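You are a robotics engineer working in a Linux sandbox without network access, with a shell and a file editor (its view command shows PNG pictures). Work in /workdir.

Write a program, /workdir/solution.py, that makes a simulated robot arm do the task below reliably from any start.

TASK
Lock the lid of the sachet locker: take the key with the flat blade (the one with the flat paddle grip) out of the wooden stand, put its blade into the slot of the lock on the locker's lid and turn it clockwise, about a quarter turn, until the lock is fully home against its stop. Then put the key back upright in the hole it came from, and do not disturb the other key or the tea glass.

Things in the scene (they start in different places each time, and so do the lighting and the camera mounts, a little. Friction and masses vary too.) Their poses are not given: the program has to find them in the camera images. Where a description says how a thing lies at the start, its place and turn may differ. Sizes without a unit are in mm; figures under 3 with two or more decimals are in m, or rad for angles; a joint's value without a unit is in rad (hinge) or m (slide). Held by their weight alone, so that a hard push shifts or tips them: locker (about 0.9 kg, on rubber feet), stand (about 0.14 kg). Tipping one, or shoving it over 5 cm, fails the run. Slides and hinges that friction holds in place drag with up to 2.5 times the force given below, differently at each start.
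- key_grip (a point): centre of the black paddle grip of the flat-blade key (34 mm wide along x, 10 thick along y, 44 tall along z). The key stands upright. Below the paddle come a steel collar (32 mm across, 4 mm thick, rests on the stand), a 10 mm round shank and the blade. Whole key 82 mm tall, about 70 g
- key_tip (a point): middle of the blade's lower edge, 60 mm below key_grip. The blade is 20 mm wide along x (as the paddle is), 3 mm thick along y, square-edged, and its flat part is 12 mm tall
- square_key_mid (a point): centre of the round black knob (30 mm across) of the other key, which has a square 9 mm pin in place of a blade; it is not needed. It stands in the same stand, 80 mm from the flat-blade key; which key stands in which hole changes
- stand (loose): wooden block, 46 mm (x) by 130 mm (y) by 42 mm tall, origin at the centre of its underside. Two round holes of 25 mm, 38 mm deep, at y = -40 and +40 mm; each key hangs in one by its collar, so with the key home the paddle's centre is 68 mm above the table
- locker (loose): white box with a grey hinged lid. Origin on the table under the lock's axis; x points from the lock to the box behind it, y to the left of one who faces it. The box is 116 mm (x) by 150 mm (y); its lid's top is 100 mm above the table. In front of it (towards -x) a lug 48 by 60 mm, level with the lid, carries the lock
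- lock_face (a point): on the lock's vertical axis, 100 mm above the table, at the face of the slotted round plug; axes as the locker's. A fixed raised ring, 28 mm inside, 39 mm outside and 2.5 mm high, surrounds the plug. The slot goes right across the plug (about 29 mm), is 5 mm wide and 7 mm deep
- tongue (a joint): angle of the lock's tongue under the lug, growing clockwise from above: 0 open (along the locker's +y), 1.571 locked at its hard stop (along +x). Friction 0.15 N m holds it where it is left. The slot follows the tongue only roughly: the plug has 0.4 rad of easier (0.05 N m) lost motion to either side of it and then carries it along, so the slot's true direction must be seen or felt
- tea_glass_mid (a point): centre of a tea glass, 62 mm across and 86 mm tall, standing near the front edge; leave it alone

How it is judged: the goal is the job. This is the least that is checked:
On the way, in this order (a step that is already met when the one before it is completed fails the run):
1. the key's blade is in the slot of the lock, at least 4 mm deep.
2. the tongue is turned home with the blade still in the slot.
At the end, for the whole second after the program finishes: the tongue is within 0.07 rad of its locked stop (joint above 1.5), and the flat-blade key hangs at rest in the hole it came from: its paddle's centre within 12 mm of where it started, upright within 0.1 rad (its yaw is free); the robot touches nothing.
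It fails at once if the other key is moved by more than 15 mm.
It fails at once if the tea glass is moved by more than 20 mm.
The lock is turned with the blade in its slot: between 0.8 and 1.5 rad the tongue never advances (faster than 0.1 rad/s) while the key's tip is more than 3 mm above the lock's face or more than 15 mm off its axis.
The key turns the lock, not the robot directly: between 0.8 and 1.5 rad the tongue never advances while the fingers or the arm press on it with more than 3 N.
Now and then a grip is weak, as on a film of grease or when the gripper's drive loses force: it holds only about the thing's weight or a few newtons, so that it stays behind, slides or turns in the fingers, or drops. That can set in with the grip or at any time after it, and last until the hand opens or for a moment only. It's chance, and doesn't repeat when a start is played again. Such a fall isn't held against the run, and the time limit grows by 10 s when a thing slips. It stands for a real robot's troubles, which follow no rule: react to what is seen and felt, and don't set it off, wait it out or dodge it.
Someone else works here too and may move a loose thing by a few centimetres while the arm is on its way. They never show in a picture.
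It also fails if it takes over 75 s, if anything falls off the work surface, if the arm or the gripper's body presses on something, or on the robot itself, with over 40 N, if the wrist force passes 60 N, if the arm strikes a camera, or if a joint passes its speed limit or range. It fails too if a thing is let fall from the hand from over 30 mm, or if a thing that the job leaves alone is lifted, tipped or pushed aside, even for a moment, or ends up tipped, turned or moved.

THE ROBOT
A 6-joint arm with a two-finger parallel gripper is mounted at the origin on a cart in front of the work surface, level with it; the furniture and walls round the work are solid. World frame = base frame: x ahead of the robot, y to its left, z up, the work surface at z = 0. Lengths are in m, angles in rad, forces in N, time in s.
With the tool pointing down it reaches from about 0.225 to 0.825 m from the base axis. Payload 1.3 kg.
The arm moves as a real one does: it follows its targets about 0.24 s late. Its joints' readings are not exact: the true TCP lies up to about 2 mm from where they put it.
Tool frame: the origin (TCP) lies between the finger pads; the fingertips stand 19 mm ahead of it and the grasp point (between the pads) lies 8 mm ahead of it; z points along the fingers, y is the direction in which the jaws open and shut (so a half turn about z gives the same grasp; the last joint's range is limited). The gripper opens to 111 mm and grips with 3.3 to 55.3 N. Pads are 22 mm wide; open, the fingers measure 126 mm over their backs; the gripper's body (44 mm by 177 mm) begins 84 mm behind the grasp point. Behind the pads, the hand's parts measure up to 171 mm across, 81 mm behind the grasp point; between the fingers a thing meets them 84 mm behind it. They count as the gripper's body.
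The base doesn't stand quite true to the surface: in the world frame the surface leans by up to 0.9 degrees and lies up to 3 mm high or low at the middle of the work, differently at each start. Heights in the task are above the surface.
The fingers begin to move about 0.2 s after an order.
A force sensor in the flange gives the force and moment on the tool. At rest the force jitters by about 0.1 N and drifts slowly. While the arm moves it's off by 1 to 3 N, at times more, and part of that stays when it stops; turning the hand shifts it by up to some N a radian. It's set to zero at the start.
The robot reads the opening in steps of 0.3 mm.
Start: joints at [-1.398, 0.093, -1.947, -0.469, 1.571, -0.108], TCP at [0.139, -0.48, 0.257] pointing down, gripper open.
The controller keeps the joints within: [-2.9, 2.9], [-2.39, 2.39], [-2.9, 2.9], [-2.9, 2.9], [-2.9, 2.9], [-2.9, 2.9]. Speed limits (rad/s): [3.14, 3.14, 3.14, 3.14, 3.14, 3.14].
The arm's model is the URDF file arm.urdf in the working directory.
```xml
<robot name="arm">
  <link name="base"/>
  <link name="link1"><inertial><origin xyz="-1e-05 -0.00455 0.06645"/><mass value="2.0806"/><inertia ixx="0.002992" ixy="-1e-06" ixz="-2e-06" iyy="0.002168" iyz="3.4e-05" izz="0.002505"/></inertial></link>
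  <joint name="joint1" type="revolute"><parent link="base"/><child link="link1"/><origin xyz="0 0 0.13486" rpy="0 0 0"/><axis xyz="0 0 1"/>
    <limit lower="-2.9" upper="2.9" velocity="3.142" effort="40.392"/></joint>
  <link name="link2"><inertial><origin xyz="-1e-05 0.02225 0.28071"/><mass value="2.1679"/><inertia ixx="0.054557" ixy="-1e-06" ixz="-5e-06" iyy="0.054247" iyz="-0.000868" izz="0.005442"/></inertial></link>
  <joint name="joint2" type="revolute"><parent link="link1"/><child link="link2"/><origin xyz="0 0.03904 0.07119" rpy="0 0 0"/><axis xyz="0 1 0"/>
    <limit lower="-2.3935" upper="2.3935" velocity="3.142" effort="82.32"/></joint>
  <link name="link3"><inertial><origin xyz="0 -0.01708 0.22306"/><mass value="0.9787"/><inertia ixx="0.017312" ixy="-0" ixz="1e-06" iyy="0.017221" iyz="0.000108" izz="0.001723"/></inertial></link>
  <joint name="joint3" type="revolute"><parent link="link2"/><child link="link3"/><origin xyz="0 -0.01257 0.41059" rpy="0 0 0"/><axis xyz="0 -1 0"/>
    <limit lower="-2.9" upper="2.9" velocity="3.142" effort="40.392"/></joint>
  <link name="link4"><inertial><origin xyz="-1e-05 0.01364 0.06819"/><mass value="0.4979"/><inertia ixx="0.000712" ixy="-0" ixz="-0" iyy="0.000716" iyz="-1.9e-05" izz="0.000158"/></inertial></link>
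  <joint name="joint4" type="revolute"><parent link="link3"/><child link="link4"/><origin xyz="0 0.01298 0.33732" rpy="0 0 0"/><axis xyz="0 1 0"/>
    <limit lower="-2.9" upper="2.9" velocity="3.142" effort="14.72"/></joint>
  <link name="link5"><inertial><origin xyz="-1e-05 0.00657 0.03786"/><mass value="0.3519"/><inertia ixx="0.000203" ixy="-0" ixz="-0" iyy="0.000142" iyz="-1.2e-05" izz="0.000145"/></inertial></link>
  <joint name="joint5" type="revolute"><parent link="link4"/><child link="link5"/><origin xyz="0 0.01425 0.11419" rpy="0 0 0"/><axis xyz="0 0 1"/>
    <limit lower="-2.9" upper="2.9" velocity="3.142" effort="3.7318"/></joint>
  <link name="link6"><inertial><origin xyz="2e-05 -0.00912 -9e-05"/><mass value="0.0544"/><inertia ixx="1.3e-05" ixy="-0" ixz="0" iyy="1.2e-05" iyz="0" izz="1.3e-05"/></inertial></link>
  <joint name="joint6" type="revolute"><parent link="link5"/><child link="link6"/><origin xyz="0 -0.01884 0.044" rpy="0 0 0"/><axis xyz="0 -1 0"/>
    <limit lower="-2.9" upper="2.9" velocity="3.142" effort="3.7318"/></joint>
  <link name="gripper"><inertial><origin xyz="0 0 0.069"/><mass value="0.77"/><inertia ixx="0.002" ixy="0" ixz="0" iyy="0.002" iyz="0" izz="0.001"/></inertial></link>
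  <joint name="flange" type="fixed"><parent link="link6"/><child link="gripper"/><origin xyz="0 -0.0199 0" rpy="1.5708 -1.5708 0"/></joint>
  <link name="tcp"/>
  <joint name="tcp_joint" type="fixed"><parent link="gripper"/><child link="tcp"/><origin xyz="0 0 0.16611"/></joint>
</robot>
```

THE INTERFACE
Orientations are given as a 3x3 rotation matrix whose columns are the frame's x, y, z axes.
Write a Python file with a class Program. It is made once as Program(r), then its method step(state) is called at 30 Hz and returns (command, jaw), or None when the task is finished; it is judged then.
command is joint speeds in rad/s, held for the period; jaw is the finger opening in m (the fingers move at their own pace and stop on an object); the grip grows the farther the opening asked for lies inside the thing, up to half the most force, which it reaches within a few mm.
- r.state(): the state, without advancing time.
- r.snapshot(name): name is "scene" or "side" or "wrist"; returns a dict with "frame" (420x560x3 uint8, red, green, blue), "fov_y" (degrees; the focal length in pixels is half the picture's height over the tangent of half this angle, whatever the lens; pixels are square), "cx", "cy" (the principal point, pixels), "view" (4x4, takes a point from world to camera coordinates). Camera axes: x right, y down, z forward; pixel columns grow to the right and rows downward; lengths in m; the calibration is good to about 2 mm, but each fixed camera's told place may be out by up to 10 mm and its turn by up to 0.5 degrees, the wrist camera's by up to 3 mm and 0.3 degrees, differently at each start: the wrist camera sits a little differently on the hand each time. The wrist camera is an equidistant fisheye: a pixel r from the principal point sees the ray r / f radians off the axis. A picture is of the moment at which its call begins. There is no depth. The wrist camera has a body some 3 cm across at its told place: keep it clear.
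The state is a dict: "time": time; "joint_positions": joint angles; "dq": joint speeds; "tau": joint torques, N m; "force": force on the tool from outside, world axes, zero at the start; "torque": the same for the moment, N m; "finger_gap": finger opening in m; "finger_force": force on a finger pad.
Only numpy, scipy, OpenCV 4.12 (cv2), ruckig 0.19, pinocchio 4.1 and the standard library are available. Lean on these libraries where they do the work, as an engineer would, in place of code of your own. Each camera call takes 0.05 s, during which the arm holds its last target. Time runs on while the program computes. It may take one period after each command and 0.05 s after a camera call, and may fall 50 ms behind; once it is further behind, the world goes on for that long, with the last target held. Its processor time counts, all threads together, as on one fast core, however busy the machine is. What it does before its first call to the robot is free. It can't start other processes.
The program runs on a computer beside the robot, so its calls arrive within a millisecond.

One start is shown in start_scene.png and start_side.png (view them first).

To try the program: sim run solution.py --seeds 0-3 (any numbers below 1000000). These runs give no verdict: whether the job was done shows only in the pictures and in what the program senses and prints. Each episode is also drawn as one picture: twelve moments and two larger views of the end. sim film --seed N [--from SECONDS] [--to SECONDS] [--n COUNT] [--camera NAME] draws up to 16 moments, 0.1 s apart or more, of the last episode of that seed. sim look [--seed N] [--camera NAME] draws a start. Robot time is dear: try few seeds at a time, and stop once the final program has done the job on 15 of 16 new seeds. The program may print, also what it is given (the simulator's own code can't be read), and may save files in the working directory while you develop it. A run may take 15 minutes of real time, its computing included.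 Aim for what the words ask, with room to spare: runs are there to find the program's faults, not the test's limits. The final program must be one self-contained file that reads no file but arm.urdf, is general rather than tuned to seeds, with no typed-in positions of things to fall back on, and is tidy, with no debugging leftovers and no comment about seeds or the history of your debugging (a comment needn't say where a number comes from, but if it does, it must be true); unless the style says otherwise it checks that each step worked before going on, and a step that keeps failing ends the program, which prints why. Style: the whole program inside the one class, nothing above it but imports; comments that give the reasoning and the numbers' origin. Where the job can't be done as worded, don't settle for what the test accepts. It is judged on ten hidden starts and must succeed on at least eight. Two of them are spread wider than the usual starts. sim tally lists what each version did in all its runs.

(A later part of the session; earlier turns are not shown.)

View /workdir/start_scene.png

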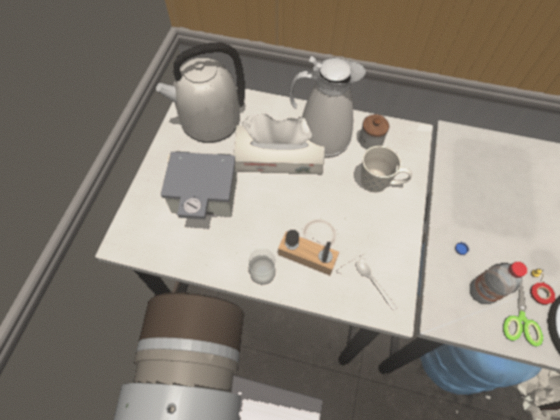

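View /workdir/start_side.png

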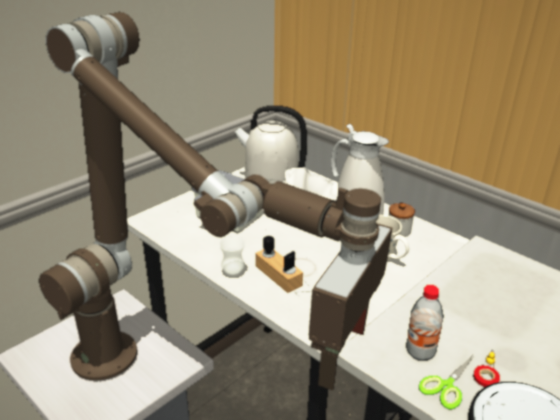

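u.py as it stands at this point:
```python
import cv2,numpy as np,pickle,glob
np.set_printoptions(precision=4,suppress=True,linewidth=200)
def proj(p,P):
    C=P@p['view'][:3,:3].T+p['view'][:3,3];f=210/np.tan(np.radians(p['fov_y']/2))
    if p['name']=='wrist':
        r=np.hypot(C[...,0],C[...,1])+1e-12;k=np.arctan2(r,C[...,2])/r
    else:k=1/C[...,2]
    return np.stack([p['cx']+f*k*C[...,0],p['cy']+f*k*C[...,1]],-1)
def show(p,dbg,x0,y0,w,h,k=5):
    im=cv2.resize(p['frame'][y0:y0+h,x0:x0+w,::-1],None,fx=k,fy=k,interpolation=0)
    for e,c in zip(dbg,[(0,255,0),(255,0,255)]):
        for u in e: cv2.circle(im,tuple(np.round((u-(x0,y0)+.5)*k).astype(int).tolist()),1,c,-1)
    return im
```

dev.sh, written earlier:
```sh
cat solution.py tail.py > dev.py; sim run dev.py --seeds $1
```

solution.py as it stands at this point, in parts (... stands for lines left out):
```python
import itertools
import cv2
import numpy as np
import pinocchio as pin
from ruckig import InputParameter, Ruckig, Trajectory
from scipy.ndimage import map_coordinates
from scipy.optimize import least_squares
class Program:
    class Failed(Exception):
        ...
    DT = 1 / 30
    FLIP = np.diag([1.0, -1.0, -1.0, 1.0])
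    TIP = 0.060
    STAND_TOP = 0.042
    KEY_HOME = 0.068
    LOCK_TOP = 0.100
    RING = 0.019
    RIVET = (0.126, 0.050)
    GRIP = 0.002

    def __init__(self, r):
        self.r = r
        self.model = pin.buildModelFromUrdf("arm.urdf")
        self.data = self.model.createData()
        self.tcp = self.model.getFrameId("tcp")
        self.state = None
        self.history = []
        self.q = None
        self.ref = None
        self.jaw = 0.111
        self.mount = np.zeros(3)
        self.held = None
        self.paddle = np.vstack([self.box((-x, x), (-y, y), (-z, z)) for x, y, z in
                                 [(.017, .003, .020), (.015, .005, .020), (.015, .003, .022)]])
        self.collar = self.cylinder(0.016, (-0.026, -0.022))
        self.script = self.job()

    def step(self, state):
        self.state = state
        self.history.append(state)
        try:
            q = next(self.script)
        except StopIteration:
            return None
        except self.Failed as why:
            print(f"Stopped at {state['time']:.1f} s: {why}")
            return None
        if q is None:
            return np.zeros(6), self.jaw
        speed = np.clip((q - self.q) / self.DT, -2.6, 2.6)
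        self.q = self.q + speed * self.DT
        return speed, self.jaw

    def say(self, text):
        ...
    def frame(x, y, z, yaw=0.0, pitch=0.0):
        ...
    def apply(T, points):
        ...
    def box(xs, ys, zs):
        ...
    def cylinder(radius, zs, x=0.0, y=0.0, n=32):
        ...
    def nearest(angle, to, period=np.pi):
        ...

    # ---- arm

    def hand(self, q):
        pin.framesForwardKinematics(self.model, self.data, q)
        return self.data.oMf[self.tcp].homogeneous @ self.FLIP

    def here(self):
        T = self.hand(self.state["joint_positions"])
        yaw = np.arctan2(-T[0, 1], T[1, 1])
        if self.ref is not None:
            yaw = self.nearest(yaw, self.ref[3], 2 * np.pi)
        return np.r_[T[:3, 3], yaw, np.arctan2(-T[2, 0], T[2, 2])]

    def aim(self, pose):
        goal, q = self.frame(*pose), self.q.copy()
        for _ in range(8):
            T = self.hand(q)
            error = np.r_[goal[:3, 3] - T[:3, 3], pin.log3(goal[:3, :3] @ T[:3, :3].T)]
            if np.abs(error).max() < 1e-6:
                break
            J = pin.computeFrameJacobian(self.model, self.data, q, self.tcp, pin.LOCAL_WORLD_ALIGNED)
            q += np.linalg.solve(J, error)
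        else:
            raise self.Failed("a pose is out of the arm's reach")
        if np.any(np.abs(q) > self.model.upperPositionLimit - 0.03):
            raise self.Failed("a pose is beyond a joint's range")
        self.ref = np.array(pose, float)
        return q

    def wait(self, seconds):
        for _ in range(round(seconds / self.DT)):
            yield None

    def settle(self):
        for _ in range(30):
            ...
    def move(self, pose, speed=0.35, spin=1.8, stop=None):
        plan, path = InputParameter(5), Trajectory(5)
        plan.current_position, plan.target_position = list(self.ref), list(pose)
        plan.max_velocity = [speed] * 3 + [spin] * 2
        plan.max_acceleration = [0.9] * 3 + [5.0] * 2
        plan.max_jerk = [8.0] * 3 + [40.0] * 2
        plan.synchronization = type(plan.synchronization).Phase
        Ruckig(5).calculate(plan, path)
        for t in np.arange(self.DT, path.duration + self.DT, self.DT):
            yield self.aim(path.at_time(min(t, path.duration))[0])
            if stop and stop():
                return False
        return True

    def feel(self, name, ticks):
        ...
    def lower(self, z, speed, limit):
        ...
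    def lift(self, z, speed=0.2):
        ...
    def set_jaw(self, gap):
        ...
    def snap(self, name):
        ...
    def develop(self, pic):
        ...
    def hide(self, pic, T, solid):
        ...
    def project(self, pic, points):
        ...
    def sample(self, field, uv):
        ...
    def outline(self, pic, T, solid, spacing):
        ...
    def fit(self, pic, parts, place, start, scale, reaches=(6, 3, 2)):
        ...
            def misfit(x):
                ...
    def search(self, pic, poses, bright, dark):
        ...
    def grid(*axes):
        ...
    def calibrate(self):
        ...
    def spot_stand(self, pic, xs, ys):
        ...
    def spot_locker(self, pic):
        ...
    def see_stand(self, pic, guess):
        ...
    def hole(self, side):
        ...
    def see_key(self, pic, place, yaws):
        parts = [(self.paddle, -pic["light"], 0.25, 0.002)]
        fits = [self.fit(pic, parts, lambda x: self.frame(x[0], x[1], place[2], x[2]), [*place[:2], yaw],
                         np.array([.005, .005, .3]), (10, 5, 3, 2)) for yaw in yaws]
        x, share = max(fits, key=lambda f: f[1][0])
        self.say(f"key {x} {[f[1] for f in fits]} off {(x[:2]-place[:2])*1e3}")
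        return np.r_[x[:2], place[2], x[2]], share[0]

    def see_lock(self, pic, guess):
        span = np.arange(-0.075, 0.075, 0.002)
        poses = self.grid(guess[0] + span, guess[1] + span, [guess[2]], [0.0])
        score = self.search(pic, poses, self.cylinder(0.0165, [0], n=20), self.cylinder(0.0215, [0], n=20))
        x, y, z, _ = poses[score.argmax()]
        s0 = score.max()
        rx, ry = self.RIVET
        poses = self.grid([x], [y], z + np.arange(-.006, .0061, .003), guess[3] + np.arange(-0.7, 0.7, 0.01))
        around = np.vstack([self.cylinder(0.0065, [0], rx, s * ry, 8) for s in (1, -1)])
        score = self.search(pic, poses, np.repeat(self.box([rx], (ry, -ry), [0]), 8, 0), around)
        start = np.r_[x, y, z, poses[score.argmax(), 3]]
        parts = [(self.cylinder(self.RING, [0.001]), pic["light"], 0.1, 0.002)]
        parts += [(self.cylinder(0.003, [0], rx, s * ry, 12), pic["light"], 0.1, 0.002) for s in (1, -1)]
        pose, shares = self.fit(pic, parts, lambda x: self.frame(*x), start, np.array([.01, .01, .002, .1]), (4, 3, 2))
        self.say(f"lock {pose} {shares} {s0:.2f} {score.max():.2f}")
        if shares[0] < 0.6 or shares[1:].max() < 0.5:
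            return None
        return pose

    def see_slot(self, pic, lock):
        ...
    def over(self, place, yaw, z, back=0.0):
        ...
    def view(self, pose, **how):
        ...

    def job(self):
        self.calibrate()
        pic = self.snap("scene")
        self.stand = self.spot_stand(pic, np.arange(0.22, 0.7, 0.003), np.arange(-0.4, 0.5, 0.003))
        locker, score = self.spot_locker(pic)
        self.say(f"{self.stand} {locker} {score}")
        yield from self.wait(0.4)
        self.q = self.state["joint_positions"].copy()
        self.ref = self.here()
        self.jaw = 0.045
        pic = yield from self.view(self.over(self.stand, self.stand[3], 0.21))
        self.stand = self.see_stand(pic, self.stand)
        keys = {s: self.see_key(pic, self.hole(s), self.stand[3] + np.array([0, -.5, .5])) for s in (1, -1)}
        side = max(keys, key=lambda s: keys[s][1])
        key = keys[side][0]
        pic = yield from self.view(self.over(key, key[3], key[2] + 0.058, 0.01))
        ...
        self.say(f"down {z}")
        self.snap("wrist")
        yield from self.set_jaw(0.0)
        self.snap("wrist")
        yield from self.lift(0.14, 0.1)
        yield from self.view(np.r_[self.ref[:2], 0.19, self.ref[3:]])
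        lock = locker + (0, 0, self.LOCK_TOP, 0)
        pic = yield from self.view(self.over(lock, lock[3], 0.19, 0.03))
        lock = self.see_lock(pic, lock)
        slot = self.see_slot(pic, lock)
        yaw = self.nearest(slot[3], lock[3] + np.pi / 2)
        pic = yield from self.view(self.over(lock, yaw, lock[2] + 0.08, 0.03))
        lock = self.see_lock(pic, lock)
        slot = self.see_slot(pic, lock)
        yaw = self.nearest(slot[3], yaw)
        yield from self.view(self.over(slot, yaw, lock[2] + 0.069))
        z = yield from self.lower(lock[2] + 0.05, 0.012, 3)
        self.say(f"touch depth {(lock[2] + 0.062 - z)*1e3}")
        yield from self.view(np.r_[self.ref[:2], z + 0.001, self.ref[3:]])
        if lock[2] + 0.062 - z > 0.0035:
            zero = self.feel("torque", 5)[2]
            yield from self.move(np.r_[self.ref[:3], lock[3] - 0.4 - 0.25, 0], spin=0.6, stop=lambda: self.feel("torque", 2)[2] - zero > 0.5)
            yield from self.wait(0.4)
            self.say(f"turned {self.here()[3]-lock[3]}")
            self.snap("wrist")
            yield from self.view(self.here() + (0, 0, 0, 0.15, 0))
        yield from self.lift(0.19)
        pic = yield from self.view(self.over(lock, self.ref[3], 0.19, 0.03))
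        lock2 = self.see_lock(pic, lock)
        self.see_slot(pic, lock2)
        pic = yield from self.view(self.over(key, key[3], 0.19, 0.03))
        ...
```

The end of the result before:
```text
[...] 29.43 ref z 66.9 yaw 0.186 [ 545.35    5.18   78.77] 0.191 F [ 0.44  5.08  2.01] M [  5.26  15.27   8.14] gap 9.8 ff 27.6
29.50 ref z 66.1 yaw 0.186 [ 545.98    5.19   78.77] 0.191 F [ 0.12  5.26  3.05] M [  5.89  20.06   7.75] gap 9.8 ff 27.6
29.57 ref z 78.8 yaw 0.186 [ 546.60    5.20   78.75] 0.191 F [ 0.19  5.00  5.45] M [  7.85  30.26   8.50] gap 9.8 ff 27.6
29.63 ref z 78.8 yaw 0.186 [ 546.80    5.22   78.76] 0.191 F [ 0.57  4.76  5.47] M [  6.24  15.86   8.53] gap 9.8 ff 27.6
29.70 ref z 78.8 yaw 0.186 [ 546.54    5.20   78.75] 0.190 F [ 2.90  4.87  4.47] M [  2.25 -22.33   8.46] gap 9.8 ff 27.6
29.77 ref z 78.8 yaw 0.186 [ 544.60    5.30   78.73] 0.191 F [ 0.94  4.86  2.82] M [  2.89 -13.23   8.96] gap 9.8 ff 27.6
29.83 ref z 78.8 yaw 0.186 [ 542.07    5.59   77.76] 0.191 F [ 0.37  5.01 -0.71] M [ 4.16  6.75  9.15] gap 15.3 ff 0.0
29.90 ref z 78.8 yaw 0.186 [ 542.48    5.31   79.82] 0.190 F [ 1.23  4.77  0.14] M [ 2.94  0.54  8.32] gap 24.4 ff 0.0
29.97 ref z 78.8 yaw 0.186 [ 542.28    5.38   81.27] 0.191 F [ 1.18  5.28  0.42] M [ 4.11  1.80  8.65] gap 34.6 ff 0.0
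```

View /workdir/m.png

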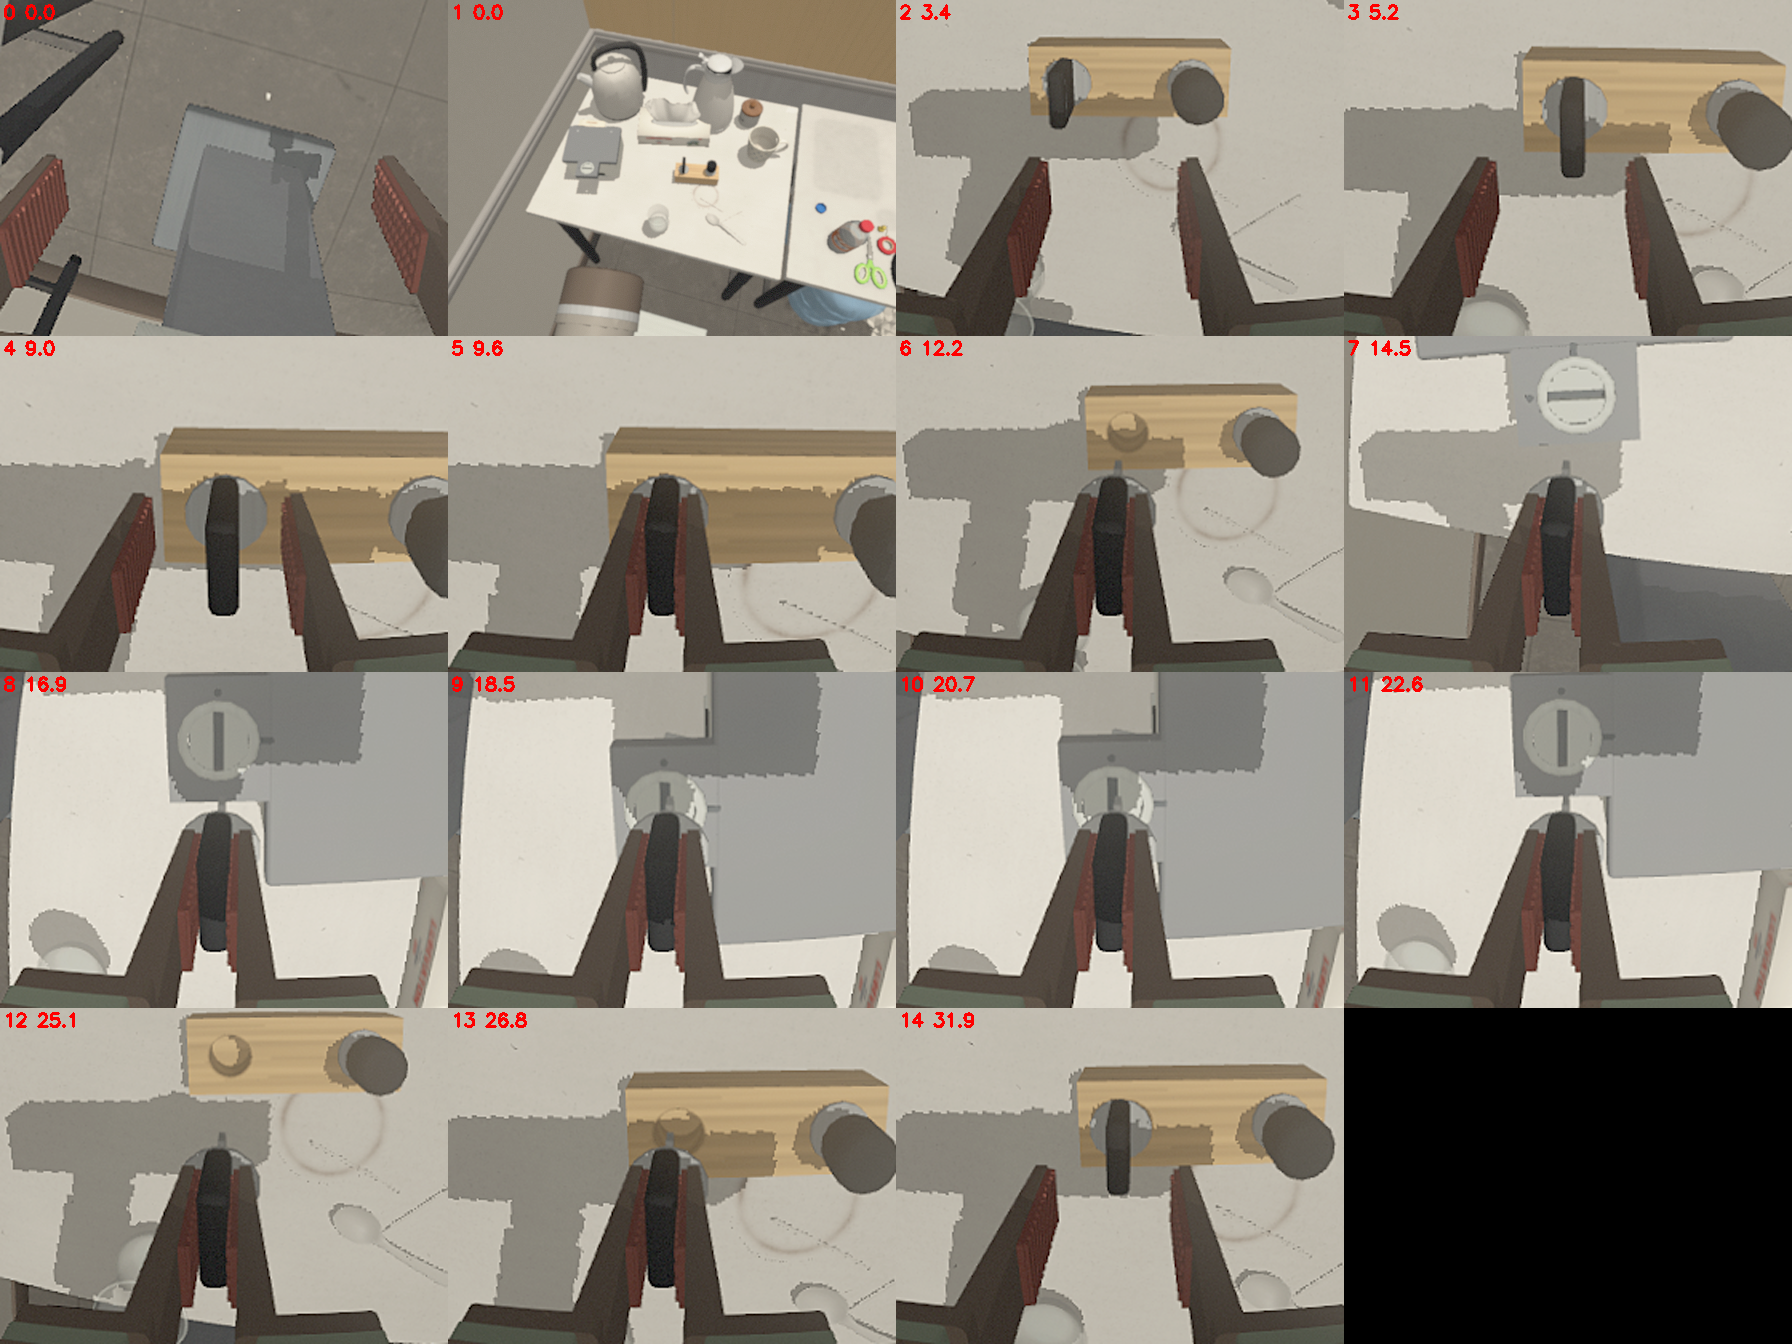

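```bash
cd /workdir; cat > a.py <<'E'
from u import *
import solution
s=solution.Program(None)
P,L=pickle.load(open('d/r_04136268.pkl','rb'))
nom=np.array([-1.398, 0.093, -1.947, -0.469, 1.571, -0.108])
np.set_printoptions(precision=1,floatmode='fixed',sign=' ')
q0=None;rows=[]
for st,ref,h,j in L:
    if ref is not None:
        if q0 is None:q0=st['joint_positions'].copy();s.q=q0.copy()
        s.q=s.aim(ref);c=s.q-q0+nom
    else:c=nom
    rows.append((st['time'],c,st['joint_positions'],st['tau'],st['dq']))
for i,(t,c,q,tau,dq) in enumerate(rows):
    if t<1.0 and i%2 or (4.9<t<5.3 or 8.7<t<9.1 or 9.6<t<10.6 or 18.3<t<19.4) and i%2: print('%.2f'%t,(c-q)*1e3,'v',(c-rows[i-1][1])*3e4,'dq',dq*1e3,tau)
pickle.dump(rows,open('rows.pkl','wb'))
E
python3 a.py
```

```text
0.30 [  3.9 -11.2   0.9  -9.9   5.9  -0.4] v [ 0.0  0.0  0.0  0.0  0.0  0.0] dq [  1.4  -7.1  16.4 -17.8   3.0  -1.0] [  0.1 -10.6  11.9  -1.9   0.0  -0.0]
0.37 [  3.9 -11.4   0.7 -10.1   6.0  -0.4] v [ 0.0  0.0  0.0  0.0  0.0  0.0] dq [ -3.8   4.4 -10.7   4.8  -3.6  -1.9] [  0.1 -10.7  11.8  -1.8  -0.0   0.0]
0.43 [  3.9 -11.3   0.7 -10.1   5.9  -0.4] v [ 0.0  0.0  0.0  0.0  0.0  0.0] dq [  2.7  -1.2   9.1 -10.7  -0.3  -1.3] [  0.1 -10.7  12.0  -1.8  -0.0  -0.1]
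0.50 [  3.9 -11.3   0.7 -10.1   6.0  -0.4] v [ 0.0  0.0  0.0  0.0  0.0  0.0] dq [ 0.4  6.1 -4.9  3.9  4.3 -1.8] [  0.2 -10.7  12.0  -1.9   0.1  -0.0]
0.57 [  3.9 -11.3   0.8 -10.2   6.0  -0.4] v [ 0.0  0.0  0.0  0.0  0.0  0.0] dq [ 0.2 -4.0  7.7 -7.2 -1.7  0.3] [  0.1 -10.6  12.0  -1.9  -0.0  -0.0]
0.63 [  3.9 -11.3   0.7 -10.1   6.0  -0.4] v [ 0.0  0.0  0.0  0.0  0.0  0.0] dq [-1.4  3.0 -7.8  7.7 -0.3 -0.0] [  0.1 -10.6  12.0  -1.8   0.0   0.0]
0.70 [  3.5 -12.1   0.1  -9.9   9.2  -2.2] v [ 23.0 -16.2 -21.9  -6.3  -0.2 -11.6] dq [-0.9 -2.8  4.3 -3.0 -3.0 -0.3] [  0.1 -10.7  12.0  -1.8   0.0  -0.0]
0.77 [  9.6 -16.2  -5.9 -11.4   9.1  -5.3] v [ 121.6  -84.1 -113.7  -32.6   -1.1  -60.0] dq [ 2.2  1.5 -5.2  5.2  1.5 -1.2] [  0.0 -11.5  12.0  -2.0   0.1  -0.1]
0.83 [ 24.6 -26.4 -19.3 -15.5   7.3 -12.4] v [ 259.9 -172.9 -232.6  -66.0   -2.0 -121.7] dq [ 2.5 -1.7  1.9 -2.9 30.9 -0.3] [  1.6 -16.4  11.4  -3.1   0.1  -0.2]
0.90 [ 48.4 -40.8 -39.9 -19.5   5.9 -21.6] v [ 407.7 -253.3 -338.3  -94.6   -2.7 -174.0] dq [ 39.4 -51.6  -4.4 -32.2   6.9 -33.3] [  2.7 -18.2   8.9  -3.3   0.2  -0.1]
0.97 [ 77.9 -55.1 -66.5 -22.1   4.1 -31.9] v [ 570.0 -319.5 -423.4 -116.7   -2.8 -211.8] dq [ 130.7 -133.7  -35.9 -105.7   26.9  -65.6] [  2.7 -17.6   5.4  -3.0   0.2  -0.2]
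4.95 [-0.2  0.4 -0.2 -0.1  1.1 -0.3] v [ 0.0  0.0  0.0  0.0  0.0  0.0] dq [ 3.0  2.1 -4.2 -2.7  4.3 -2.9] [ 1.7 -6.7  4.5 -3.1  0.1  0.1]
5.02 [-0.3  0.3 -0.1  0.0  0.8 -0.3] v [ 0.0  0.0  0.0  0.0  0.0  0.0] dq [ 0.3  1.5 -4.1  0.2  2.9  0.7] [ 1.6 -6.7  4.5 -3.2  0.1  0.2]
5.08 [-0.3  0.3 -0.0  0.1  0.7 -0.4] v [ 0.0  0.0  0.0  0.0  0.0  0.0] dq [ 2.6  1.6 -1.9 -1.3  1.1  0.1] [ 1.7 -6.7  4.5 -3.2  0.1  0.1]
5.15 [-0.4  0.3  0.1  0.1  0.6 -0.4] v [ 0.0  0.0  0.0  0.0  0.0  0.0] dq [ 2.3  0.9 -0.3 -0.0  0.8  1.7] [ 1.6 -6.7  4.6 -3.1  0.1  0.2]
5.22 [-0.4  0.4  0.2  0.1  0.5 -0.4] v [ 0.6  5.2  3.3 -2.0 -0.0  0.3] dq [ 0.8 -0.9  0.6 -0.4  0.8  0.4] [ 1.7 -6.6  4.6 -3.2  0.1  0.1]
8.73 [-0.4  0.2  0.2  0.2  0.1 -0.4] v [ 0.0  0.0  0.0  0.0  0.0  0.0] dq [ 1.0  0.2  0.2 -0.7 -0.4 -0.4] [ 1.8 -7.6  3.8 -3.1  0.1  0.1]
8.80 [-0.4  0.2  0.2  0.2  0.1 -0.4] v [ 0.0  0.0  0.0  0.0  0.0  0.0] dq [ 0.4  0.4 -0.2  0.5  0.2  1.1] [ 1.8 -7.6  3.7 -3.1  0.1  0.1]
8.87 [-0.4  0.2  0.2  0.2  0.1 -0.4] v [ 0.0  0.0  0.0  0.0  0.0  0.0] dq [-1.2  0.4  1.6 -1.1 -0.9 -1.4] [ 1.7 -7.7  3.8 -3.2  0.2  0.1]
8.93 [-0.4  0.2  0.2  0.2  0.1 -0.4] v [ 0.0  0.0  0.0  0.0  0.0  0.0] dq [-0.3 -1.6  0.3 -0.8  1.2  2.4] [ 1.8 -7.6  3.9 -3.2  0.1  0.1]
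9.00 [-0.4  0.2  0.2  0.2  0.1 -0.4] v [ 0.0  0.0  0.0  0.0  0.0  0.0] dq [-0.0 -0.2 -0.6 -2.3  2.2  1.2] [ 1.7 -7.6  3.7 -3.1  0.1  0.2]
9.70 [-0.3 -0.7  0.3  1.5  3.9 -0.3] v [ -0.0 -24.2   5.9  30.1   0.0   0.0] dq [-2.6 -1.4  3.6  5.1  2.9  0.1] [ 1.8 -7.6  3.8 -3.1  0.2  0.1]
9.77 [-0.3 -7.1  2.0  9.6  4.0 -0.4] v [  -0.0 -125.7   31.5  157.2    0.0    0.0] dq [ 0.8  1.7  0.0 -0.3  2.8 -3.7] [ 1.8 -7.8  3.7 -3.0  0.1  0.1]
9.83 [ -0.3 -20.2   5.4  26.2   3.9  -0.4] v [   0.0 -214.4   58.1  272.5    0.0    0.0] dq [ 2.1  0.6  0.5 -4.0 -1.1 -1.2] [ 1.7 -9.7  4.0 -2.7  0.0  0.1]
9.90 [ -0.3 -35.3   9.9  45.8   3.8  -0.4] v [   0.0 -226.7   67.6  294.3    0.0    0.0] dq [-1.0 -0.9  2.1  9.0  4.4  2.6] [  1.8 -16.5   4.6  -1.0   0.2   0.1]
9.97 [  0.0 -48.9  14.2  59.7   2.3  -0.4] v [   0.0 -223.1   72.8  295.9    0.0    0.0] dq [ -9.7 -64.0 -16.0 174.5  43.0  -2.4] [  1.8 -21.4   6.1  -0.9   0.1   0.2]
10.03 [  0.3 -57.4  20.3  65.1   2.7  -0.3] v [   0.0 -219.3   78.1  297.4    0.0    0.0] dq [  -2.8 -124.8  -10.1  199.5  -27.8   15.0] [  1.8 -23.4   8.3  -1.4   0.2   0.1]
10.10 [  0.4 -60.4  25.0  70.8   2.0  -0.3] v [   0.0 -215.5   83.2  298.7    0.0    0.0] dq [   1.9 -201.0   41.4  233.0  -12.1   -2.4] [  2.0 -22.1   9.9  -1.3   0.2   0.2]
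10.17 [  0.3 -60.4  26.3  74.6   1.0  -0.3] v [   0.0 -211.5   88.4  299.9    0.0   -0.0] dq [   3.2 -222.7   86.1  252.9    0.6   -3.1] [  2.3 -21.8   9.8  -1.3   0.1   0.1]
10.23 [  0.1 -59.0  26.3  77.1   1.1  -0.3] v [  -0.0 -207.4   93.4  300.9    0.0    0.0] dq [   6.0 -231.3   96.4  274.0   10.8    1.7] [  1.7 -21.1   9.7  -1.2   0.1   0.2]
10.30 [ -0.3 -57.3  26.4  78.5   0.6  -0.3] v [   0.0 -203.3   98.5  301.8    0.0    0.0] dq [   4.4 -225.4   93.7  288.6    2.3    0.9] [  1.6 -20.9   9.8  -1.2   0.2   0.2]
10.37 [ -0.5 -55.5  26.8  79.0   0.7  -0.3] v [   0.0 -194.7  101.2  295.9    0.0   -0.0] dq [   2.4 -224.5   95.5  293.4    0.9   -1.3] [  1.6 -20.8  10.1  -1.2   0.1   0.2]
10.43 [ -0.6 -51.2  26.0  75.1   0.5  -0.3] v [  -0.0 -134.2   74.0  208.2    0.0    0.0] dq [   0.1 -216.3   96.8  297.0    1.4   -1.1] [  1.7 -20.7  10.1  -1.2   0.2   0.1]
10.50 [ -0.6 -41.1  21.7  61.7   0.4  -0.3] v [  0.0 -37.6  21.3  58.9   0.0   0.0] dq [  -1.2 -205.3   97.7  288.4    1.6   -0.2] [  1.6 -20.5  10.3  -1.2   0.1   0.1]
10.57 [ -0.6 -28.5  15.5  44.1   0.4  -0.3] v [ 0.0 -0.5  0.3  0.8  0.0  0.0] dq [  -1.0 -178.3   91.0  248.7    2.5    0.3] [  1.6 -19.9  10.2  -1.2   0.1   0.2]
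18.32 [-2.1  0.3  0.2  0.1 -1.2 -0.4] v [ 0.0  0.0  0.0  0.0  0.0  0.0] dq [-2.0 -0.7  0.6  0.4 -9.8  0.7] [-0.0 -5.8 11.2 -3.4 -0.1  0.1]
18.38 [-2.1  0.2  0.2  0.1 -0.9 -0.4] v [ 0.0  0.0  0.0  0.0  0.0  0.0] dq [ 0.8  0.5  1.8  1.2 -0.6  1.2] [-0.3 -5.9 11.2 -3.2 -0.1  0.2]
18.45 [-2.1  0.2  0.2  0.1 -0.6 -0.4] v [ 0.0  0.0  0.0  0.0  0.0  0.0] dq [ 0.1 -0.5  0.5  0.6 -7.8 -0.2] [-0.5 -5.9 11.1 -3.3 -0.1  0.1]
18.57 [-2.1  0.8 -0.2 -0.9 -0.3 -0.4] v [  0.0  16.0 -11.8 -27.9   0.0   0.0] dq [-0.3 -1.4 -0.1  0.2 -6.3  0.3] [-1.0 -5.9 11.1 -3.3 -0.1  0.1]
18.63 [-2.1  2.3 -1.3 -3.5 -0.1 -0.4] v [  0.0  22.4 -16.4 -38.8   0.0   0.0] dq [ 0.4 -0.9  0.1 -0.3  2.3 -1.1] [-1.3 -5.9 11.2 -3.4 -0.1  0.1]
18.70 [-2.1  3.6 -2.4 -5.7 -0.1 -0.4] v [  0.0  22.5 -16.3 -38.8   0.0   0.0] dq [  0.9   6.9  -0.0 -12.5  -4.4  -0.5] [-1.4 -5.9 10.9 -3.2 -0.1  0.1]
18.77 [-2.1  4.6 -3.5 -7.1  0.0 -0.4] v [  0.0  22.5 -16.3 -38.8   0.0   0.0] dq [  1.4  10.0  -1.1 -19.9   1.2   1.0] [-1.8 -5.9 10.5 -3.2 -0.2  0.1]
18.83 [-2.1  5.2 -4.6 -8.3  0.0 -0.4] v [ -0.0  22.6 -16.2 -38.8   0.0   0.0] dq [ -1.3  14.6  -1.1 -26.9  -0.5   0.4] [-2.0 -5.9  9.9 -3.3 -0.1  0.2]
18.90 [-2.1  5.6 -5.7 -9.0  0.0 -0.4] v [ -0.0  22.7 -16.1 -38.8   0.0   0.0] dq [ -1.2  17.9  -0.3 -28.8   4.9   1.3] [-1.8 -5.9  9.2 -3.3 -0.1  0.1]
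18.97 [-1.6  5.8 -6.7 -9.4  0.1 -0.4] v [  0.0  22.8 -16.1 -38.8   0.0   0.0] dq [-11.7  20.7  -0.9 -31.9   1.0   0.5] [-1.7 -5.8  8.2 -3.3 -0.2  0.1]
19.03 [-1.1  6.0 -7.8 -9.7  0.0 -0.4] v [  0.0  22.8 -16.0 -38.8   0.0   0.0] dq [ -3.8  20.1   0.8 -35.5   5.8   0.9] [-1.8 -5.8  7.1 -3.3 -0.1  0.2]
19.10 [-0.8  6.1 -8.9 -9.8  0.0 -0.4] v [  0.0  22.9 -15.9 -38.8   0.0   0.0] dq [ -6.3  22.3   0.4 -35.2  -2.3   0.9] [-1.7 -5.9  5.8 -3.3 -0.1  0.1]
19.17 [-0.5  6.1 -9.8 -9.7  0.3 -0.4] v [  0.0  23.0 -15.8 -38.8   0.0   0.0] dq [ -3.9  19.3 -12.6 -55.3   2.6  -0.7] [-1.7 -5.9  5.1 -3.2 -0.1  0.1]
19.23 [-0.4  6.3 -9.0 -9.8  0.3 -0.4] v [  0.0  23.1 -15.8 -38.8   0.0   0.0] dq [ -1.8  24.7 -38.9 -32.3   1.1  -0.7] [-1.7 -5.8  5.1 -3.3 -0.1  0.1]
19.30 [ -0.3   6.2  -7.5 -10.3   0.3  -0.4] v [  0.0  23.1 -15.7 -38.8   0.0   0.0] dq [ -3.3  25.0 -35.8 -37.4  -2.4   1.3] [-1.7 -6.1  5.3 -3.3 -0.1  0.1]
19.37 [-0.3  6.5 -6.8 -9.5  0.2 -0.4] v [ -0.0  23.2 -15.6 -38.8  -0.0   0.0] dq [ -0.2   5.5  -4.8 -64.8  -0.7   1.8] [-1.7 -5.5  4.9 -3.1 -0.1  0.1]
```

```bash
cd /workdir; cat > a.py <<'E'
from u import *
import solution,pinocchio as pin
from scipy.signal import lfilter
from scipy.optimize import least_squares
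s=solution.Program(None)
nom=np.array([-1.398, 0.093, -1.947, -0.469, 1.571, -0.108])
for fn in ['d/r_04136268.pkl','d/r_03eaea44.pkl']:
  P,L=pickle.load(open(fn,'rb'));q0=None;rows=[]
  for st,ref,h,j in L:
    if ref is not None:
        if q0 is None:q0=st['joint_positions'].copy();s.q=q0.copy()
        s.q=s.aim(ref);c=s.q-q0+nom
    else:c=nom
    rows.append((st['time'],c,st['joint_positions'],st['tau']-pin.computeGeneralizedGravity(s.model,s.data,st['joint_positions']),st['dq']))
  t,C,Q,TAU,DQ=map(np.array,zip(*rows))
  t1=np.r_[t[1:],t[-1]+1/30]
  tk=np.c_[t1-1/30+1e-6,t1].ravel();Ck=np.stack([np.r_[C[:1],C[:-1]],C],1).reshape(-1,6)
  tt=np.arange(0,t[-1],.002)
  for j in range(6):
    def res(x,ret=False):
      c=np.interp(tt-x[0],tk,Ck[:,j])-C[0,j];a=np.exp(-.002/abs(x[1]));c=lfilter([1-a],[1,-a],c)+C[0,j]
      e=c-np.interp(tt,t,Q[:,j]);I=np.cumsum(e)*.002
      A=np.c_[np.interp(t,tt,e),np.interp(t,tt,I),np.interp(t,tt,np.gradient(c,.002)),DQ[:,j],t]
      k=5;A=(A[k:]-A[:-k])[40:];b=(TAU[k:,j]-TAU[:-k,j])[40:]
      w=np.linalg.lstsq(A,b,rcond=None)[0]
      return (w,(A@w-b).std(),b.std()) if ret else A@w-b
    r=min([least_squares(res,x0,diff_step=.02) for x0 in([.1,.12],[.05,.03],[.15,.05])],key=lambda r:r.cost)
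    m=DQ[:,j]
    print(j,r.x,*res(r.x,True),'fr',np.median(TAU[(m>.02)&(m<.3),j]),np.median(TAU[(m<-.02)&(m>-.3),j]))
E
python3 a.py
```

```text
0 [0.0032 0.2281] [100.7624 392.3152  -0.0186  -7.1671   0.1422] 0.4467254141452446 0.5386018965094791 fr 1.5992014448614333 -1.74876067707205
1 [0.0639 0.1647] [ 865.2374 1802.1835   46.3482  -58.9855   -1.4216] 0.8439964112451815 1.8982022066087947 fr 6.417830821359085 -6.351704822400882
2 [0.0491 0.1796] [477.2227 864.1596  13.0093 -21.2025  -0.3285] 0.5434883489879413 1.2822264230439389 fr 3.1472016766490594 -2.5868792518254224
3 [0.044 0.188] [222.3467 729.3843   0.2279  -6.3477  -0.0231] 0.224938938742071 0.40956077643498 fr 0.9525665315320057 -1.0874099480654287
4 [ 0.0307 -0.0004] [ 16.2945  56.9582 -40.7758   0.2583  -0.0188] 0.07367052404582092 0.09119330326946802 fr 0.10782824519538692 -0.07221307966755248
5 [-0.0034 -0.0001] [-0.4267  0.7559  0.1843  0.0023  0.0083] 0.06784443957411179 0.07050459240817102 fr 0.11621783582833654 -0.11496425020923444
0 [-0.004   0.2286] [ 89.4036 227.2588   4.2239  -8.3535   0.0579] 0.4434322719295367 0.5301550598163308 fr 1.2855270621329686 -1.7611211864661873
1 [0.0588 0.1552] [ 855.8606 1124.7661   35.8046  -55.8454   -0.6446] 1.0757500962805435 2.2709941821450923 fr 6.210065129909097 -6.588111107899053
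2 [0.0441 0.1778] [481.4397 729.1716  10.1234 -21.4653   0.3265] 0.6011983160723913 1.4166694731156582 fr 3.065018844365232 -2.656989434521004
3 [0.0572 0.172 ] [226.0263 480.4002   0.2645  -4.1931   0.133 ] 0.24719988385828237 0.415363859414923 fr 0.9249018245655396 -1.0997314899603134
4 [-0.1529  0.    ] [  17.955    75.5999 -122.4732    0.2024   -0.026 ] 0.07490734770521024 0.08993695956738329 fr 0.09120347028747797 -0.03249419200159637
5 [0.2097 0.1156] [ 6.589  -0.3923  0.0315  0.6351 -0.0017] 0.06466377328644445 0.0681251031119158 fr 0.12381404692867748 -0.11890869411344705
```

```bash
cd /workdir; cat solution.py > p2.py; cat >> p2.py <<'E'

import pickle
_P=Program
class Program(_P):
    def step(s,st):
        o=super().step(st)
        s.lg=getattr(s,'lg',[]);s.lg.append((st,s.q.copy()))
        if o is None: pickle.dump(s.lg,open('d/step.pkl','wb'))
        return o
    def job(s):
        s.q=np.array([-1.398, 0.093, -1.947, -0.469, 1.571, -0.108]);s.ref=s.here()
        yield from s.wait(.3)
        yield from s.move(np.array([.45,0,.28,0,0]))
        for sg,a in ((1,.004),(-1,.004),(1,.007)):
            for i in range(15): yield s.q+sg*.003
            yield from s.wait(1.3)
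            yield s.q-sg*a
            yield from s.wait(1.5)
E
sim run p2.py --seeds 3; cat > a.py <<'E'
from u import *
np.set_printoptions(precision=2,floatmode='fixed',sign=' ')
L=pickle.load(open('d/step.pkl','rb'))
C=np.array([l[1] for l in L]);Q=np.array([l[0]['joint_positions'] for l in L]);T=np.array([l[0]['tau'] for l in L])
d=np.diff(C[:,0]);idx=[i+1 for i in range(1,len(d)-1) if abs(d[i])>.0035 and d[i-1]==0 and d[i+1]==0]
for i in (idx[0],idx[2]):
  for k in list(range(0,10))+list(range(10,44,3)): print(k,(C[i+k]-Q[i+k])*1e3,T[i+k]-T[i-3:i].mean(0))
E
python3 a.py
```

```text
seed 3: ran (13.47 s)
  peaks (forces smoothed over 0.04 s; joint_speed as a share of its limit): {'wrist_N': 2.16, 'joint_speed': 0.35}
seed 3 drawn, picture: /workdir/pics/film_6_3.png
1 run
0 [-4.39 -3.79 -3.79 -3.80 -3.73 -4.41] [-0.09 -0.03 -0.03  0.01 -0.04 -0.02]
1 [-4.40 -3.80 -3.80 -3.80 -3.74 -4.40] [-0.04 -0.01  0.01  0.02 -0.08  0.07]
2 [-4.40 -3.80 -3.80 -3.80 -3.74 -4.40] [-0.40 -0.64 -0.23 -0.12  0.01 -0.08]
3 [-4.40 -3.80 -3.80 -3.80 -3.74 -4.40] [-1.01 -1.64 -0.65 -0.25 -0.12 -0.02]
4 [-4.40 -3.80 -3.80 -3.80 -3.74 -4.40] [-1.54 -2.55 -1.08 -0.55 -0.20 -0.16]
5 [-4.40 -3.79 -3.80 -3.80 -3.74 -4.40] [-1.85 -3.26 -1.47 -0.78 -0.27 -0.27]
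6 [-4.43 -3.79 -3.80 -3.79 -3.27 -3.72] [-2.21 -3.95 -1.72 -1.07 -0.27 -0.26]
7 [-4.39 -3.79 -3.80 -3.80 -2.69 -3.22] [-2.48 -4.56 -2.09 -1.25 -0.21 -0.20]
8 [-4.38 -3.80 -3.80 -3.79 -2.10 -2.76] [-2.69 -5.13 -2.43 -1.50 -0.29 -0.25]
9 [-4.41 -3.80 -3.79 -3.80 -1.77 -2.35] [-3.02 -5.79 -2.74 -1.81 -0.21 -0.21]
10 [-4.41 -3.80 -3.79 -3.79 -1.45 -2.00] [-3.23 -6.37 -3.11 -2.07 -0.28 -0.27]
13 [-4.29 -3.76 -3.82 -2.37 -0.93 -1.27] [-3.48 -8.23 -4.00 -1.96 -0.37 -0.33]
16 [-3.10 -3.82 -3.74 -1.50 -0.24 -0.90] [ -3.32 -10.02  -4.95  -1.99  -0.24  -0.28]
19 [-2.05 -3.80 -3.81 -0.74 -0.04 -0.69] [ -3.32 -11.92  -5.87  -1.94  -0.29  -0.20]
22 [-1.21 -3.14 -3.51 -0.38  0.11 -0.57] [ -3.27 -11.46  -6.22  -1.92  -0.23  -0.24]
25 [-0.74 -1.66 -2.21 -0.20  0.10 -0.51] [ -3.39 -11.35  -6.17  -1.99  -0.25  -0.33]
28 [-0.46 -0.77 -1.16 -0.19  0.08 -0.47] [ -3.35 -11.33  -6.17  -2.06  -0.28  -0.29]
31 [-0.33 -0.24 -0.57 -0.19  0.08 -0.44] [ -3.34 -11.28  -6.16  -2.09  -0.30  -0.25]
34 [-0.27  0.03 -0.23 -0.18  0.08 -0.43] [ -3.38 -11.33  -6.17  -2.22  -0.30  -0.23]
37 [-0.26  0.17 -0.07  0.36  0.08 -0.43] [ -3.35 -11.32  -6.16  -1.98  -0.34  -0.25]
40 [-0.22  0.21  0.08  0.33  0.32 -0.43] [ -3.30 -11.43  -6.12  -1.99  -0.35  -0.20]
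43 [-0.24  0.22  0.13  0.33  0.30 -0.43] [ -3.34 -11.29  -6.12  -2.01  -0.24  -0.25]
0 [-7.39 -6.79 -6.81 -6.80 -6.78 -7.41] [ 0.07 -0.04  0.05 -0.03 -0.03  0.06]
1 [-7.40 -6.80 -6.79 -6.80 -6.78 -7.40] [ 0.05 -0.07  0.03 -0.06 -0.02 -0.01]
2 [-7.40 -6.80 -6.80 -6.80 -6.78 -7.41] [-0.78 -1.08 -0.31 -0.14 -0.03 -0.12]
3 [-7.40 -6.80 -6.80 -6.80 -6.77 -7.40] [-1.77 -2.83 -1.11 -0.56 -0.16 -0.14]
4 [-7.40 -6.80 -6.80 -6.80 -6.76 -7.40] [-2.68 -4.31 -1.73 -0.84 -0.25 -0.27]
5 [-7.44 -6.79 -6.81 -6.80 -5.75 -6.31] [-3.23 -5.69 -2.45 -1.30 -0.26 -0.22]
6 [-7.37 -6.80 -6.79 -6.80 -4.77 -5.37] [-3.86 -6.87 -3.03 -1.75 -0.23 -0.24]
7 [-7.20 -6.79 -6.79 -6.74 -4.13 -4.51] [-3.50 -7.97 -3.50 -1.98 -0.28 -0.22]
8 [-6.75 -6.84 -6.72 -5.86 -3.18 -3.76] [-3.39 -9.05 -4.12 -2.00 -0.23 -0.27]
9 [-6.12 -6.82 -6.82 -4.71 -2.50 -3.16] [ -3.28 -10.10  -4.70  -1.94  -0.17  -0.23]
10 [-5.57 -6.74 -6.86 -3.76 -1.92 -2.63] [ -3.33 -11.22  -5.28  -1.89  -0.16  -0.23]
13 [-3.84 -6.12 -6.34 -2.22 -0.86 -1.59] [ -3.29 -11.61  -6.07  -1.95  -0.19  -0.23]
16 [-2.53 -3.81 -4.34 -1.18 -0.39 -1.03] [ -3.36 -11.30  -6.15  -1.98  -0.27  -0.31]
19 [-1.54 -2.14 -2.43 -0.68 -0.14 -0.75] [ -3.29 -11.24  -6.05  -1.95  -0.24  -0.25]
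22 [-0.89 -0.99 -1.31 -0.31  0.01 -0.59] [ -3.37 -11.19  -6.12  -1.99  -0.19  -0.27]
25 [-0.52 -0.34 -0.64 -0.12  0.09 -0.51] [ -3.31 -11.28  -6.13  -1.99  -0.18  -0.28]
28 [-0.35 -0.02 -0.27  0.00  0.13 -0.46] [ -3.36 -11.22  -6.09  -1.90  -0.20  -0.23]
31 [-0.28  0.14 -0.05  0.08  0.16 -0.44] [ -3.35 -11.19  -6.11  -1.94  -0.29  -0.29]
34 [-0.25  0.20  0.06  0.13  0.16 -0.43] [ -3.32 -11.26  -6.11  -1.91  -0.23  -0.32]
37 [-0.24  0.22  0.13  0.16  0.18 -0.41] [ -3.34 -11.18  -6.02  -1.92  -0.24  -0.18]
40 [-0.23  0.22  0.16  0.17  0.19 -0.41] [ -3.35 -11.29  -6.17  -1.94  -0.20  -0.25]
43 [-0.23  0.22  0.18  0.18  0.19 -0.41] [ -3.35 -11.26  -6.09  -2.01  -0.26  -0.27]
```

```bash
cd /workdir; python3 - <<'E'
s=open('solution.py').read()
def rep(a,b):
    global s
    assert s.count(a)==1,(a,s.count(a));s=s.replace(a,b)
rep("    GRIP = 0.002\n","""    GRIP = 0.002
    START = np.array([-1.398, 0.093, -1.947, -0.469, 1.571, -0.108])
    LEAD = 0.15
    FRICTION = np.array([1.6, 5.7, 2.9, 0.95, 0.12, 0.12])
    INTEGRAL_GAIN = np.array([1900, 4600, 2350, 1900, 500, 500])
""")
rep("""        self.q = None
        self.ref = None
""","""        self.sent = self.START.copy()
        self.q = self.START.copy()
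        self.ref = None
""")
rep("""        if q is None:
            return np.zeros(6), self.jaw
        speed = np.clip((q - self.q) / self.DT, -2.6, 2.6)
        self.q = self.q + speed * self.DT
""","""        speed = np.clip(((self.q if q is None else q) - self.sent) / self.DT, -2.8, 2.8)
        self.sent += speed * self.DT
""")
rep("""    def aim(self, pose):
""","""    def solve(self, pose):
""")
rep("""        self.ref = np.array(pose, float)
        return q
""","""        return q

    def aim(self, pose):
        self.q, self.ref = self.solve(pose), np.array(pose, float)
        return self.q

    def follow(self, poses):
        gravity = pin.computeGeneralizedGravity(self.model, self.data, self.state["joint_positions"])
        load = np.clip(self.feel("tau", 2) - gravity, -1.3 * self.FRICTION, 1.3 * self.FRICTION)
        for pose in poses:
            before = self.q
            change = self.aim(pose) - before
            wanted = np.where(np.abs(change) > 2e-6, np.sign(change) * self.FRICTION, load)
            push = np.clip(wanted - load, -0.7 * self.FRICTION, 0.7 * self.FRICTION)
            load = load + push
            yield self.q + (self.LEAD * change + 0.9 * push / self.INTEGRAL_GAIN) / self.DT
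""")
rep("""        for t in np.arange(self.DT, path.duration + self.DT, self.DT):
            yield self.aim(path.at_time(min(t, path.duration))[0])
""","""        times = np.minimum(np.arange(self.DT, path.duration + self.DT, self.DT), path.duration)
        for target in self.follow(path.at_time(t)[0] for t in times):
            yield target
""")
rep("""        yield from self.wait(0.4)
        self.q = self.state["joint_positions"].copy()
        self.ref = self.here()
""","""        self.ref = self.here(self.START)
""")
rep("""    def here(self):
        T = self.hand(self.state["joint_positions"])
""","""    def here(self, q=None):
        T = self.hand(self.state["joint_positions"] if q is None else q)
""")
rep("self.over(lock, lock[3], 0.19, 0.03))\n        lock = self.see_lock(pic, lock)","self.over(lock, 0.3, 0.19, 0.03))\n        lock = self.see_lock(pic, lock, np.pi)")
rep("def see_lock(self, pic, guess):","def see_lock(self, pic, guess, turn=0.3):")
rep("np.arange(-0.7, 0.7, 0.01)","np.arange(-turn, turn, 0.01)")
open('solution.py','w').write(s)
E
sh dev.sh 1-2
```

```text
seed 1: ran (34.99 s, 0.17 s of it while the program computed)
  peaks (forces smoothed over 0.04 s; joint_speed as a share of its limit): {'wrist_N': 6.27, 'joint_speed': 0.64}
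  printed:
      0.0 s  mount [-0.4462  1.522   0.326 ] [0.9444 1.    ]
      0.0 s  [ 0.5508 -0.0375  0.      0.1799] [0.448  0.253  0.     0.1584] 2.5765931606292725
      2.6 s  stand [ 0.5511 -0.0375  0.0008  0.1723] [0.9083]
      2.6 s  key [0.5454 0.0021 0.1904] [array([0.975]), array([0.975]), array([0.975])] off [1.1533 0.2235]
      2.6 s  key [ 0.5513 -0.0818 -0.3175] [array([0.375]), array([0.4375]), array([0.425])] off [-6.7078 -4.9008]
      4.4 s  stand [ 0.5514 -0.0377  0.0008  0.1739] [0.8524]
      4.4 s  key [0.5452 0.0016 0.1826] [array([1.])] off [ 0.786  -0.0601]
      7.2 s  down None
     12.6 s  lock [0.4478 0.2542 0.1005 0.223 ] [1.     0.8333 1.    ] 1.00 1.00
     12.6 s  slot [1.7791 0.    ] [1.] rel -0.015
     14.4 s  lock [0.4492 0.2531 0.1008 0.2241] [0.9688 1.     1.    ] 0.99 1.00
     14.4 s  slot [ 1.7772 -0.    ] [0.9375] rel -0.018
     16.4 s  touch depth 5.679202130893235
     21.8 s  turned -0.6485816601622928
     25.2 s  lock [0.4483 0.2549 0.1005 0.1686] [1. 1. 1.] 1.00 0.94
     25.2 s  slot [ 2.9079 -0.    ] [0.9375] rel -1.973
     27.1 s  stand [ 0.5509 -0.0375 -0.001   0.1756] [0.8991]
     31.3 s  seat -0.15131150258806786
     33.6 s  key [0.5454 0.0025 0.1773] [array([1.])] off [1.5228 0.6465]
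    d/r_04136268.pkl
seed 2: ran (14.3 s, 0.17 s of it while the program computed)
  peaks (forces smoothed over 0.04 s; joint_speed as a share of its limit): {'wrist_N': 3.22, 'joint_speed': 0.38}; upsets: ['locker was moved 19 mm at 11.8 s']
  printed:
    Traceback (most recent call last):
      File "/workdir/dev.py", line 470, in step
        try: out=super().step(st)
                 ~~~~~~~~~~~~^^^^
      File "/workdir/dev.py", line 51, in step
        q = next(self.script)
      File "/workdir/dev.py", line 429, in job
        slot = self.see_slot(pic, lock)
      File "/workdir/dev.py", line 381, in see_slot
        poses = self.grid([lock[0]], [lock[1]], [lock[2]], np.arange(0, np.pi, 0.03))
                           ~~~~^^^
    TypeError: 'NoneType' object is not subscriptable
      0.0 s  mount [-1.4725 -0.8563 -0.4773] [0.9861 0.9931]
      0.0 s  [ 0.5199 -0.0759  0.     -0.2368] [ 0.454   0.256   0.     -1.0416] 2.301565647125244
      2.9 s  stand [ 0.5294 -0.0854 -0.0007 -0.2406] [0.9128]
      2.9 s  key [ 0.532  -0.0403  0.1075] [array([0.4]), array([0.175]), array([0.4375])] off [-6.9626  6.2761]
      2.9 s  key [ 0.5198 -0.1249 -0.4218] [array([0.9875]), array([0.9875]), array([0.9875])] off [-0.1244 -0.694 ]
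      4.7 s  stand [ 0.5301 -0.0853 -0.     -0.2386] [0.8829]
      4.7 s  key [ 0.52   -0.1246 -0.4388] [array([0.9625])] off [-0.655  -0.4344]
      7.5 s  down None
     12.9 s  lock [0.4683 0.2376 0.0994 1.9799] [1.   0.25 0.25] 1.00 0.71
    Traceback (most recent call last):
      File "/workdir/dev.py", line 470, in step
        try: out=super().step(st)
                 ~~~~~~~~~~~~^^^^
      File "/workdir/dev.py", line 51, in step
        q = next(self.script)
      File "/workdir/dev.py", line 429, in job
        slot = self.see_slot(pic, lock)
      File "/workdir/dev.py", line 381, in see_slot
        poses = self.grid([lock[0]], [lock[1]], [lock[2]], np.arange(0, np.pi, 0.03))
                           ~~~~^^^
    TypeError: 'NoneType' object is not subscriptable
    
    d/r_03eaea44.pkl
seed 1 drawn, picture: /workdir/pics/film_8_1.png
seed 2 drawn, picture: /workdir/pics/film_8_2.png
2 run
```

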